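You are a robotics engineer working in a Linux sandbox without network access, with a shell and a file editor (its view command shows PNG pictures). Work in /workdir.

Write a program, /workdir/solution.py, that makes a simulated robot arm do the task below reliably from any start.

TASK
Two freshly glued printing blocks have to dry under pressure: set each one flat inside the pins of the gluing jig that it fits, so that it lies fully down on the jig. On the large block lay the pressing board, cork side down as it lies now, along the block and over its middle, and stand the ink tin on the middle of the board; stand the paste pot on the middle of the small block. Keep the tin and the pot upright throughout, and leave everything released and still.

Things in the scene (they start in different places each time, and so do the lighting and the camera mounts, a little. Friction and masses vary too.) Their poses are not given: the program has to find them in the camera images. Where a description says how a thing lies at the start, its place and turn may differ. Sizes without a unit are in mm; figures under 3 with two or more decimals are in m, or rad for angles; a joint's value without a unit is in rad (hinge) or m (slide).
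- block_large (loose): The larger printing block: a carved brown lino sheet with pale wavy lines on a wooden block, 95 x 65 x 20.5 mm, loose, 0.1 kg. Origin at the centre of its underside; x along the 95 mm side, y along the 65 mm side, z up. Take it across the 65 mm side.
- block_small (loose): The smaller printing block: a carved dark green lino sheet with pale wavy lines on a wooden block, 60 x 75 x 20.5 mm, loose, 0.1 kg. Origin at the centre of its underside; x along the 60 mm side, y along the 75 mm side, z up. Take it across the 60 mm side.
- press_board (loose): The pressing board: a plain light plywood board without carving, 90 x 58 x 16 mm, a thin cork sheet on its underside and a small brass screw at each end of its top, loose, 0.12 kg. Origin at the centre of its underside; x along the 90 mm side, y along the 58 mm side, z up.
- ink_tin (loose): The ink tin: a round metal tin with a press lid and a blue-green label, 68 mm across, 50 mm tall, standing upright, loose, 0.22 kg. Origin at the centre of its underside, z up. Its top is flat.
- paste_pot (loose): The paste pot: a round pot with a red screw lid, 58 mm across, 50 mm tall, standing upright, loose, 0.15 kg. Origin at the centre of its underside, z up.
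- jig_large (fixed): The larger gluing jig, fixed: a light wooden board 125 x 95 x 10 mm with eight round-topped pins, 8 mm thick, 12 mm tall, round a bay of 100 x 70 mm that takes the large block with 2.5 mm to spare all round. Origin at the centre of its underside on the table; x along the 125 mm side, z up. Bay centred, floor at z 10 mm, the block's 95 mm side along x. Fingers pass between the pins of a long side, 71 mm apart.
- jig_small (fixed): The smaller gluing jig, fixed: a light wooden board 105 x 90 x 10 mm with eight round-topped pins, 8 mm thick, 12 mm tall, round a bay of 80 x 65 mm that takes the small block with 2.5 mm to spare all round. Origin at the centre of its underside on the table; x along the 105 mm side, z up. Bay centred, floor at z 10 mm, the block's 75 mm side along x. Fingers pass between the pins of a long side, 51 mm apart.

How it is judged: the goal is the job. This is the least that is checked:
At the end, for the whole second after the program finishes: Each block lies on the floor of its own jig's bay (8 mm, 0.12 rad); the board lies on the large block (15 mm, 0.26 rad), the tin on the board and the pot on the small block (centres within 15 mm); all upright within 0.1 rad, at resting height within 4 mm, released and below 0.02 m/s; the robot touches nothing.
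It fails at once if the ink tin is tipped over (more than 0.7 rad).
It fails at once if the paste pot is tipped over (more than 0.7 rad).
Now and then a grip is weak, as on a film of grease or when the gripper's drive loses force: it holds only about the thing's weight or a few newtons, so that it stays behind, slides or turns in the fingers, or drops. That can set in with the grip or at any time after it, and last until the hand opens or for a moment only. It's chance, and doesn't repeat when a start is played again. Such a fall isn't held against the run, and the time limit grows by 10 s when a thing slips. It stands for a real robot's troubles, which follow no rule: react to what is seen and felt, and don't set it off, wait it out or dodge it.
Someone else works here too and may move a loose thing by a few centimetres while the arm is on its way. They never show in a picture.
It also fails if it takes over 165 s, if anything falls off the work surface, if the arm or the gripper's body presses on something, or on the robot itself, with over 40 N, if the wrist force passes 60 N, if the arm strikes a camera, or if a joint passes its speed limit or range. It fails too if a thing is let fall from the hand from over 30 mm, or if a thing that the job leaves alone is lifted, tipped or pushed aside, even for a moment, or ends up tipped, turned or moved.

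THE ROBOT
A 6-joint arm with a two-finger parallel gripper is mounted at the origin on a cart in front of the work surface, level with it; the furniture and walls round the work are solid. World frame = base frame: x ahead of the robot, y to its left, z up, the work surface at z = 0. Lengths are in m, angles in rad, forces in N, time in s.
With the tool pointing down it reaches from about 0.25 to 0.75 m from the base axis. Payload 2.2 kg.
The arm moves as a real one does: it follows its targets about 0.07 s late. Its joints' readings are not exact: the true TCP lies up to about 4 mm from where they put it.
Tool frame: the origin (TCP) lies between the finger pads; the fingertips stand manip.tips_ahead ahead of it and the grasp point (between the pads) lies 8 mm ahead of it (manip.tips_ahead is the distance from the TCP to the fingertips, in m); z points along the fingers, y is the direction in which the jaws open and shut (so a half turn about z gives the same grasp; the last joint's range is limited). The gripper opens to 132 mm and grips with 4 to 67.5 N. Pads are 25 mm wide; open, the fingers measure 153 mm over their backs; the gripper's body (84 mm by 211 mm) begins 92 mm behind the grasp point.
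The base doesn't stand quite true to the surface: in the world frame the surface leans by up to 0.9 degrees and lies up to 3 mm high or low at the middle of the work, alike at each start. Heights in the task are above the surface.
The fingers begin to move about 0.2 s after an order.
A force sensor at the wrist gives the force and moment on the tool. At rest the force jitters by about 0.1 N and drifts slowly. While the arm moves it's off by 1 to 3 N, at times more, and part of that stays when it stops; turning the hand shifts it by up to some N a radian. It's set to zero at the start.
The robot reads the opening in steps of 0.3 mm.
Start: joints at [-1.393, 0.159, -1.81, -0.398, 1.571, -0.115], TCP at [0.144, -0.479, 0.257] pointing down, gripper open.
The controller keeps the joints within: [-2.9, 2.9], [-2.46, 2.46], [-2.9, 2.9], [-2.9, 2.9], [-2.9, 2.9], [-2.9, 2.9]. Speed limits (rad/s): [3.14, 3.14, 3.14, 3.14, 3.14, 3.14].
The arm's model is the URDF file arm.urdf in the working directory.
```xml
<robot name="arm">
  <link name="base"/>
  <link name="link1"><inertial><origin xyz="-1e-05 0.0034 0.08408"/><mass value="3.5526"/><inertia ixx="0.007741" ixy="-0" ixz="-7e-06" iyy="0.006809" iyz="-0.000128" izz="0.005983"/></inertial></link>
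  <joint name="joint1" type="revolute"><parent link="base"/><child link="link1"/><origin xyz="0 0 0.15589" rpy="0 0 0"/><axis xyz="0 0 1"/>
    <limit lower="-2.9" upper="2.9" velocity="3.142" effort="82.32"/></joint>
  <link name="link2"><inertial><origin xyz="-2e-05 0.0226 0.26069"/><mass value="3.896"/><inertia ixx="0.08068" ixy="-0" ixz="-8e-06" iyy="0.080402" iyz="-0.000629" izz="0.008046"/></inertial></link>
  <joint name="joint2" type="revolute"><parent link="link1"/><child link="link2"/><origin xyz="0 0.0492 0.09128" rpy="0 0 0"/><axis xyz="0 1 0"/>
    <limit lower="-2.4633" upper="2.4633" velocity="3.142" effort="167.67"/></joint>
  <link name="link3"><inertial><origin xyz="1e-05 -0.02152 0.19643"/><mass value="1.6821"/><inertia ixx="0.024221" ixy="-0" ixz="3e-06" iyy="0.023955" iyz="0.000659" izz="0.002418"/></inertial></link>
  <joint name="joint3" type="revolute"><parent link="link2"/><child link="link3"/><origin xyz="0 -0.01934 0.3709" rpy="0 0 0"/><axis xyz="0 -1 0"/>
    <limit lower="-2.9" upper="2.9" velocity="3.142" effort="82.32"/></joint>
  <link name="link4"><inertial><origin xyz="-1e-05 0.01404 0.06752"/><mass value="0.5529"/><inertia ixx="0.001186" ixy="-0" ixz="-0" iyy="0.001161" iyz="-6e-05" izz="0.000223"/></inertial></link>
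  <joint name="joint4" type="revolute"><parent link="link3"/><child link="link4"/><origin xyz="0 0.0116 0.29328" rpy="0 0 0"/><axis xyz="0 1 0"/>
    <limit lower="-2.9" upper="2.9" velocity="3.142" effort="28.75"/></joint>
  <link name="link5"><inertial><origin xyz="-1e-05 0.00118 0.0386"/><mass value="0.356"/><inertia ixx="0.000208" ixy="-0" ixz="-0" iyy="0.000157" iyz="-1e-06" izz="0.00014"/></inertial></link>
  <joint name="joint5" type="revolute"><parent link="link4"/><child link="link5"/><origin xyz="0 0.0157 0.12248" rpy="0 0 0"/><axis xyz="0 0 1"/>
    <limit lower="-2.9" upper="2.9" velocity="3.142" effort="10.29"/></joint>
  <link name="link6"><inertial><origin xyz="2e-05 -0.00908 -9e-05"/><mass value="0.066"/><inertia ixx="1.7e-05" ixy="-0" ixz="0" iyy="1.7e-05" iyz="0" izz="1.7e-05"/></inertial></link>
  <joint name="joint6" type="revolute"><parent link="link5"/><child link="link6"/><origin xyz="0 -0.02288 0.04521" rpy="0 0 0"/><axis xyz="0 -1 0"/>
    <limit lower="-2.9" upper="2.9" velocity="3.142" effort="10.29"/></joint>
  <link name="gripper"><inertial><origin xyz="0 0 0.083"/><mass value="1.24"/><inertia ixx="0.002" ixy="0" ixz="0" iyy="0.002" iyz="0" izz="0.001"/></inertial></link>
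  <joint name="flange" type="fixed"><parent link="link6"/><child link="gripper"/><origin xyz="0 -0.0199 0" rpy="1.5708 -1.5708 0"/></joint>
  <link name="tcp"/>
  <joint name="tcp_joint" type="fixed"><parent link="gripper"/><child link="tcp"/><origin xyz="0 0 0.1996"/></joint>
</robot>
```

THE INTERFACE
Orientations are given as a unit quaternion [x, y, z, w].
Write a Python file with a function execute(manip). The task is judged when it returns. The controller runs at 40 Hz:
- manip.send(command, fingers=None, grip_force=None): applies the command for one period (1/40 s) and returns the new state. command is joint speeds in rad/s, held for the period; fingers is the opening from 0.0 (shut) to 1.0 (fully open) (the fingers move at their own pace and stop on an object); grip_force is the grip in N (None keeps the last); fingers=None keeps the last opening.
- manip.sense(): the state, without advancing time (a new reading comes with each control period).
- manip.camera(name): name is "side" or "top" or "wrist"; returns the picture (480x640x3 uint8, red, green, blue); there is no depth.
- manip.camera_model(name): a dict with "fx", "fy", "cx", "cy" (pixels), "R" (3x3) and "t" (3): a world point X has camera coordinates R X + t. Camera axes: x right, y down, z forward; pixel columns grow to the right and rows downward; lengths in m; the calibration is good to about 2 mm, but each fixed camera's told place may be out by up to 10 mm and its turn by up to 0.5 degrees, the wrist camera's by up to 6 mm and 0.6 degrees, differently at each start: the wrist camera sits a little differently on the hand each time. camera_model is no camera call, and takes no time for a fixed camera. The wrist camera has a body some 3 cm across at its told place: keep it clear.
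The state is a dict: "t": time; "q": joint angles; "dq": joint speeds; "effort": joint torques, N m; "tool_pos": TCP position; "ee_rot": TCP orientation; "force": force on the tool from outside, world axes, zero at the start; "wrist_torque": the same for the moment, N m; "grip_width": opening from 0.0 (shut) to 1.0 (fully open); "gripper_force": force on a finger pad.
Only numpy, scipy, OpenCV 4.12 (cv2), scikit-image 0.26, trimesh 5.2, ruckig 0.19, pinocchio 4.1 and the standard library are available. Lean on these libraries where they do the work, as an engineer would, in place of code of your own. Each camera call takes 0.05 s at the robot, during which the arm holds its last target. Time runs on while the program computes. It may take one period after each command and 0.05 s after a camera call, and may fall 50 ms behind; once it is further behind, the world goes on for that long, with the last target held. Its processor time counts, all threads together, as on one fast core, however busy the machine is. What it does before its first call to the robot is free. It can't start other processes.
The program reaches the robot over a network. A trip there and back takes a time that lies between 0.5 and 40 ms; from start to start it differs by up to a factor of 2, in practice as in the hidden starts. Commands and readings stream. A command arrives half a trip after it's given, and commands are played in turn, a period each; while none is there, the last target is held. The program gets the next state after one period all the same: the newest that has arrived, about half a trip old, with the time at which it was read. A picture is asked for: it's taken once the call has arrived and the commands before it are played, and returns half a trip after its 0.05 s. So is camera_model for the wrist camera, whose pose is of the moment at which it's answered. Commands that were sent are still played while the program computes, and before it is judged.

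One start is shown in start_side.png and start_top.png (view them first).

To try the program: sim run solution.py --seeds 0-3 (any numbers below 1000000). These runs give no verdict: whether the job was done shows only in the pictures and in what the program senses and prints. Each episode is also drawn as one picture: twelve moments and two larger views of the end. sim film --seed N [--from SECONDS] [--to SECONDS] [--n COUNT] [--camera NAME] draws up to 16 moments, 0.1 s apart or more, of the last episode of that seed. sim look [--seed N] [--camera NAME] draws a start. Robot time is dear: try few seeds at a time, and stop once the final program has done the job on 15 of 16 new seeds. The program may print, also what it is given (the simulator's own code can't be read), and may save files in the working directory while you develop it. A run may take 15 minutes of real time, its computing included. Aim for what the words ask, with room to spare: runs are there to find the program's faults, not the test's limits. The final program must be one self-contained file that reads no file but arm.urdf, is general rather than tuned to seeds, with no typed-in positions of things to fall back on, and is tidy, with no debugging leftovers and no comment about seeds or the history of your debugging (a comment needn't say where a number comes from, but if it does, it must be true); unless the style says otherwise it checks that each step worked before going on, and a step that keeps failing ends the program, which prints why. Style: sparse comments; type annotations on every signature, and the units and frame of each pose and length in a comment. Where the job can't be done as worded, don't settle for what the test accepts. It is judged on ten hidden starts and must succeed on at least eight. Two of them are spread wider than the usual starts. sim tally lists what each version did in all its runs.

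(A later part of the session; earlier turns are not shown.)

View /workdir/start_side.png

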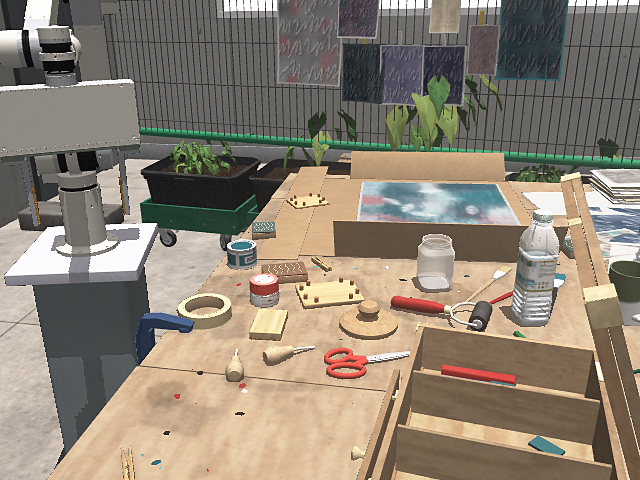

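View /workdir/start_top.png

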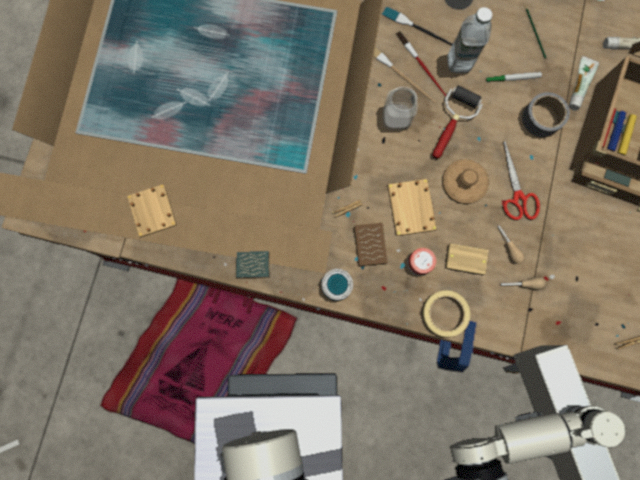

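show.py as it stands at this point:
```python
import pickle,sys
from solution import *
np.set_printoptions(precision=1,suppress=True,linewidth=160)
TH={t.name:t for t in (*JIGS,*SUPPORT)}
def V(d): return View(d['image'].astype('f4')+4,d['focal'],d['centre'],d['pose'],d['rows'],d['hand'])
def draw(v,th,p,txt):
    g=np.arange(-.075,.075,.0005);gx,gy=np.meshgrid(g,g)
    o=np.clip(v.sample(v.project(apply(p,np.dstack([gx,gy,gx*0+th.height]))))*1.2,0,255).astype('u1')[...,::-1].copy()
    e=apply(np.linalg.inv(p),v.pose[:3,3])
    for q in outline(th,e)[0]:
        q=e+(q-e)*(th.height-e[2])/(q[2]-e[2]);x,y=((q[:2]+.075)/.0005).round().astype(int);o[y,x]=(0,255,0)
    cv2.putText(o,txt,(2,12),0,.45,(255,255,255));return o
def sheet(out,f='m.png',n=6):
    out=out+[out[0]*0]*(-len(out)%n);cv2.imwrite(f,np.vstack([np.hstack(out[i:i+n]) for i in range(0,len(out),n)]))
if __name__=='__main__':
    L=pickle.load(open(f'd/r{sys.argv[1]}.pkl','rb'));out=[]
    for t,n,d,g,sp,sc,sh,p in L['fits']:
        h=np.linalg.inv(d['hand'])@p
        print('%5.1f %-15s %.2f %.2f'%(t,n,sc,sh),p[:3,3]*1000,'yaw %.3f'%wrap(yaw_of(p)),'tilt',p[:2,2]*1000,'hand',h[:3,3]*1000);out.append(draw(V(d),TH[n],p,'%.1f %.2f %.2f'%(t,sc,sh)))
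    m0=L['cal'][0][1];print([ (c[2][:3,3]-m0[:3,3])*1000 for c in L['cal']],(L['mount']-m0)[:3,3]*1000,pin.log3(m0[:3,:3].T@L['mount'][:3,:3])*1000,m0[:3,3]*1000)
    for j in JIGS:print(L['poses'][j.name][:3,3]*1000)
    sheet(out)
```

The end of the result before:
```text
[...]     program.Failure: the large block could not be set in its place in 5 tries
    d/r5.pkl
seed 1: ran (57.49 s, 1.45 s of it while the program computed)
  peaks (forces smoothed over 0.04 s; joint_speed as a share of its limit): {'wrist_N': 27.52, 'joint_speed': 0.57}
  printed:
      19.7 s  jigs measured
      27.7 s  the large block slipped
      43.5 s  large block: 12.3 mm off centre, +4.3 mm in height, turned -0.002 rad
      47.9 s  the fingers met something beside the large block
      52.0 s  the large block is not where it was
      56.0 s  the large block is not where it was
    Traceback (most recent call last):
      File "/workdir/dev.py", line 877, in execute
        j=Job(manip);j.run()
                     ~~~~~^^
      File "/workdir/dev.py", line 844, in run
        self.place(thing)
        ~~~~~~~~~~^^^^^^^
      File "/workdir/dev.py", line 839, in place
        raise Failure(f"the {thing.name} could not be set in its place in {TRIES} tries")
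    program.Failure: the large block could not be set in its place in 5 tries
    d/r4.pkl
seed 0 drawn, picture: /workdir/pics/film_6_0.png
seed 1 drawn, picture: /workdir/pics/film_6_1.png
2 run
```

```bash
cd /workdir; python show.py 4; mv m.png m2.png; python show.py 5
```

View /workdir/m.png

View /workdir/m2.png

```text
  2.4 small jig       1.61 0.86 [ 646.6 -302.8   -7.4] yaw -0.059 tilt [-0.2  1. ] hand [ 44.7 -53.7 209.8]
  4.0 small jig       1.51 0.79 [ 644.1 -309.3   -4. ] yaw -0.057 tilt [ 0.9 -0.6] hand [ 33.4   1.3 107. ]
  6.1 small jig       1.71 0.78 [ 647.2 -304.1   -4.4] yaw -0.058 tilt [0.7 0.5] hand [ 39.7  -5.9 101.7]
  8.2 small jig       1.68 0.81 [ 653.  -306.9   -5.1] yaw -0.058 tilt [-0.7  0.5] hand [ 40.6  -5.4 112.8]
 10.8 large jig       1.50 0.74 [570.4 254.7 -11.8] yaw 0.320 tilt [-0.8  1.2] hand [ 35.  -47.5 213.7]
 12.3 large jig       1.33 0.68 [572.4 248.  -10.1] yaw 0.316 tilt [-0.7  2.1] hand [ 33.5  -2.7 111.2]
 14.5 large jig       1.48 0.70 [571.2 254.1  -9.1] yaw 0.319 tilt [-0.1  1.3] hand [40.5 -5.9 99.8]
 16.7 large jig       1.57 0.78 [576.8 256.7  -8.1] yaw 0.319 tilt [-1.7  2.2] hand [ 40.7  -5.3 110.6]
 22.7 large block     0.97 0.88 [ 524.9 -343.7    3.6] yaw 1.469 tilt [ 0.  -0.1] hand [ 40.5  -1.5 135.1]
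 24.3 large block     0.93 0.84 [ 525.1 -343.7    3.2] yaw 1.471 tilt [ 0.1 -0. ] hand [19.1  0.5 50.6]
 27.0 large block     0.93 0.97 [ 526.6 -344.2    3.5] yaw 1.461 tilt [-1.1 -2.1] hand [-2.4 -0.7 23.2]
 30.1 large block     1.04 0.90 [ 514.5 -344.     6.1] yaw 1.466 tilt [ 3.3 30.7] hand [ 39.   11.6 132.6]
 31.6 large block     0.95 0.78 [ 514.9 -343.6    5. ] yaw 1.466 tilt [0.1 0.1] hand [19.2  0.7 50.8]
 34.3 large block     0.95 0.98 [ 516.  -343.9    3.6] yaw 1.467 tilt [-0.5 -2. ] hand [-2.6 -0.8 22.9]
 35.0 large block     0.95 0.97 [ 516.5 -344.2   15. ] yaw 1.467 tilt [-1.6 -1. ] hand [-2.6 -0.8 23. ]
 38.7 large block     0.95 1.00 [573.7 251.2  72. ] yaw 0.299 tilt [-4.4 -0.9] hand [-2.4 -0.7 22.6]
 43.5 large block     0.78 0.78 [587.2 255.6  12. ] yaw 0.300 tilt [ 0.3 -0.2] hand [ 50.4  -0.5 122.7]
 44.2 large block     0.73 0.79 [545.8 242.5 -10.1] yaw -1.269 tilt [38.  29.7] hand [ -4.7  -0.1 144.2]
 46.7 large block     0.74 0.71 [546.7 243.7  -7.9] yaw -1.264 tilt [-4.3 -5.7] hand [19.7 -3.3 54.1]
 49.5 large block     0.83 0.81 [584.2 257.1  10.5] yaw 0.301 tilt [ 1.3 18. ] hand [ 42.2  39.  123.4]
 52.0 large block     0.73 0.66 [585.2 267.1   7.5] yaw 0.299 tilt [ 19.8 -12.2] hand [22.3 -8.8 55.3]
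 53.4 large block     0.69 0.71 [604.  260.7 -14.2] yaw -1.266 tilt [-2.2 -3.4] hand [ 55.1  12.1 148.4]
 53.4 large block     0.71 0.58 [601.4 263.3  10. ] yaw -1.267 tilt [ 6.4 10.5] hand [ 53.4   8.7 124.2]
 56.0 large block     0.68 0.68 [601.1 261.9  12.4] yaw -1.275 tilt [ 14.  -16.8] hand [18.  -1.8 49.6]
[array([2.1, 2.6, 0.8]), array([2.5, 2.7, 1.5])] [ 2.5  2.7 -6.7] [ 1.   1.4 16.9] [  66.3   11.6 -179.6]
[575.4 252.2  -2.3]
[ 648.6 -308.7    2. ]
  2.2 large jig       1.64 0.91 [ 613.3 -224.2   -4.6] yaw -0.333 tilt [-0.3 -0.5] hand [ 25.8 -59.7 206.5]
  3.8 large jig       1.43 0.64 [ 617.5 -229.3   -4.1] yaw -0.332 tilt [ 0.9 -1.2] hand [ 37.8   5.  110.7]
  5.9 large jig       1.55 0.81 [ 614.1 -225.7   -3. ] yaw -0.332 tilt [ 1.5 -0.9] hand [ 34.4  -2.1 100.3]
  8.1 large jig       1.55 0.86 [ 617.7 -221.9   -2.4] yaw -0.333 tilt [-0.1  2.4] hand [ 35.4  -3.  110.6]
 10.6 small jig       1.49 0.81 [587.9 272.5  -9.9] yaw 0.165 tilt [1.  0.9] hand [ 25.1 -61.7 211.2]
 12.2 small jig       1.61 0.74 [594.8 271.1  -7.9] yaw 0.165 tilt [-0.6 -0.6] hand [ 37.4   5.2 109. ]
 14.3 small jig       1.64 0.74 [590.  271.4  -9. ] yaw 0.163 tilt [-1.6 -0.9] hand [ 34.1  -2.2 103.6]
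 16.5 small jig       1.54 0.57 [590.1 277.3  -9.5] yaw 0.157 tilt [-0.9 -0.4] hand [ 35.   -3.6 111.7]
 22.5 large block     1.18 0.99 [ 457.1 -216.2    3.2] yaw -0.464 tilt [ 0.2 -0. ] hand [ 43.5  -2.1 136.3]
 24.2 large block     0.96 0.91 [ 458.3 -215.9    2.8] yaw -0.465 tilt [ 0. -0.] hand [19.6 -1.1 51.3]
 26.8 large block     0.96 0.90 [ 457.5 -215.8    3.5] yaw -0.469 tilt [-3.6  1.8] hand [-0.3 -0.6 23.1]
 27.5 large block     0.96 0.91 [ 456.3 -215.1   14.2] yaw -0.469 tilt [-2.4  1. ] hand [-0.4 -0.6 23.2]
 29.4 large block     0.96 0.99 [ 619.  -226.9   49.2] yaw -0.359 tilt [-4.2  1.9] hand [-0.5 -0.6 23.2]
 34.3 large block     0.77 0.82 [ 609.3 -223.7   11.6] yaw -0.355 tilt [ 0.7 -0.3] hand [ 29.1   1.4 128.2]
 34.9 large block     0.84 0.72 [ 592.8 -216.1    1.5] yaw 1.219 tilt [-0.2 25. ] hand [ 21.8  -1.5 136.7]
 37.4 large block     0.61 0.54 [ 592.5 -212.8    0.7] yaw 1.211 tilt [ 0. -0.] hand [22.  -2.3 54.1]
 38.9 large block     0.86 0.56 [ 645.3 -233.1    2.4] yaw 1.215 tilt [-16.9   8. ] hand [ 43.2  54.4 136.9]
 40.6 large block     0.61 0.47 [ 646.4 -230.8    2.2] yaw 1.221 tilt [-0.1  0. ] hand [22.3 -0.4 52.9]
 42.1 large block     0.73 0.80 [ 630.4 -230.9   13.1] yaw -0.359 tilt [ 1.4 30.2] hand [ 36.5 -15.2 126. ]
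 44.6 large block     0.85 0.81 [ 632.6 -230.7   12.7] yaw -0.359 tilt [-14.2  11.6] hand [20.3 -0.5 54.6]
 47.3 large block     0.85 0.84 [ 632.2 -229.7   13.7] yaw -0.357 tilt [-0.7  0.3] hand [-2.1 -0.6 23.9]
 48.0 large block     0.85 0.77 [ 633.7 -231.4   25. ] yaw -0.360 tilt [ 1.  -0.3] hand [-0.4 -0.6 23.8]
 48.0 large block     0.85 0.77 [ 633.7 -231.4   24.7] yaw -0.360 tilt [-0.2  0.1] hand [-0.4 -0.6 24.1]
 48.0 large block     0.85 0.65 [ 631.8 -232.4   12.4] yaw -0.363 tilt [ 3.5 -1.2] hand [-1.9  0.9 36.4]
 49.2 large block     0.85 0.62 [ 617.5 -225.2   48.4] yaw -0.353 tilt [-2.8  1.2] hand [-2.2 -0.6 23.7]
 49.2 large block     0.85 0.59 [ 617.7 -225.3   48.1] yaw -0.354 tilt [-3.8  1.5] hand [-2.  -0.6 24. ]
 49.2 large block     0.85 0.47 [ 617.9 -227.    35.9] yaw -0.356 tilt [ 1.8 -0.5] hand [-1.3  0.9 36.1]
 63.4 large block     1.15 0.92 [ 444.6 -212.4    3.7] yaw -0.477 tilt [57.1 12.4] hand [ 25.3   4.4 135.4]
 64.9 large block     0.97 0.93 [ 445.8 -210.7    2.6] yaw -0.478 tilt [ 0. -0.] hand [18.  -1.6 51.5]
 67.6 large block     0.97 0.93 [ 444.9 -211.5    3.6] yaw -0.491 tilt [ 1.3 -0.8] hand [-0.3 -0.5 23.1]
 68.3 large block     0.97 0.99 [ 443.9 -210.8   14.3] yaw -0.492 tilt [ 3.  -1.8] hand [-0.4 -0.5 23.2]
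 70.2 large block     0.97 0.93 [ 619.3 -227.1   49.2] yaw -0.370 tilt [-0.4  0.4] hand [-0.2 -0.5 23.2]
 74.8 large block     0.81 0.82 [ 630.2 -231.3   11.7] yaw -0.371 tilt [-0.4  0.6] hand [ 51.3   1.3 128.2]
[array([ 2.4, -3.4,  0.4]), array([ 3.4, -3.5,  0.6])] [ 3.4 -3.5 -6.2] [ 0.7  5.6 23. ] [  66.3   11.6 -179.6]
[ 618.3 -225.8    2.7]
[592.8 274.4  -2.3]
```

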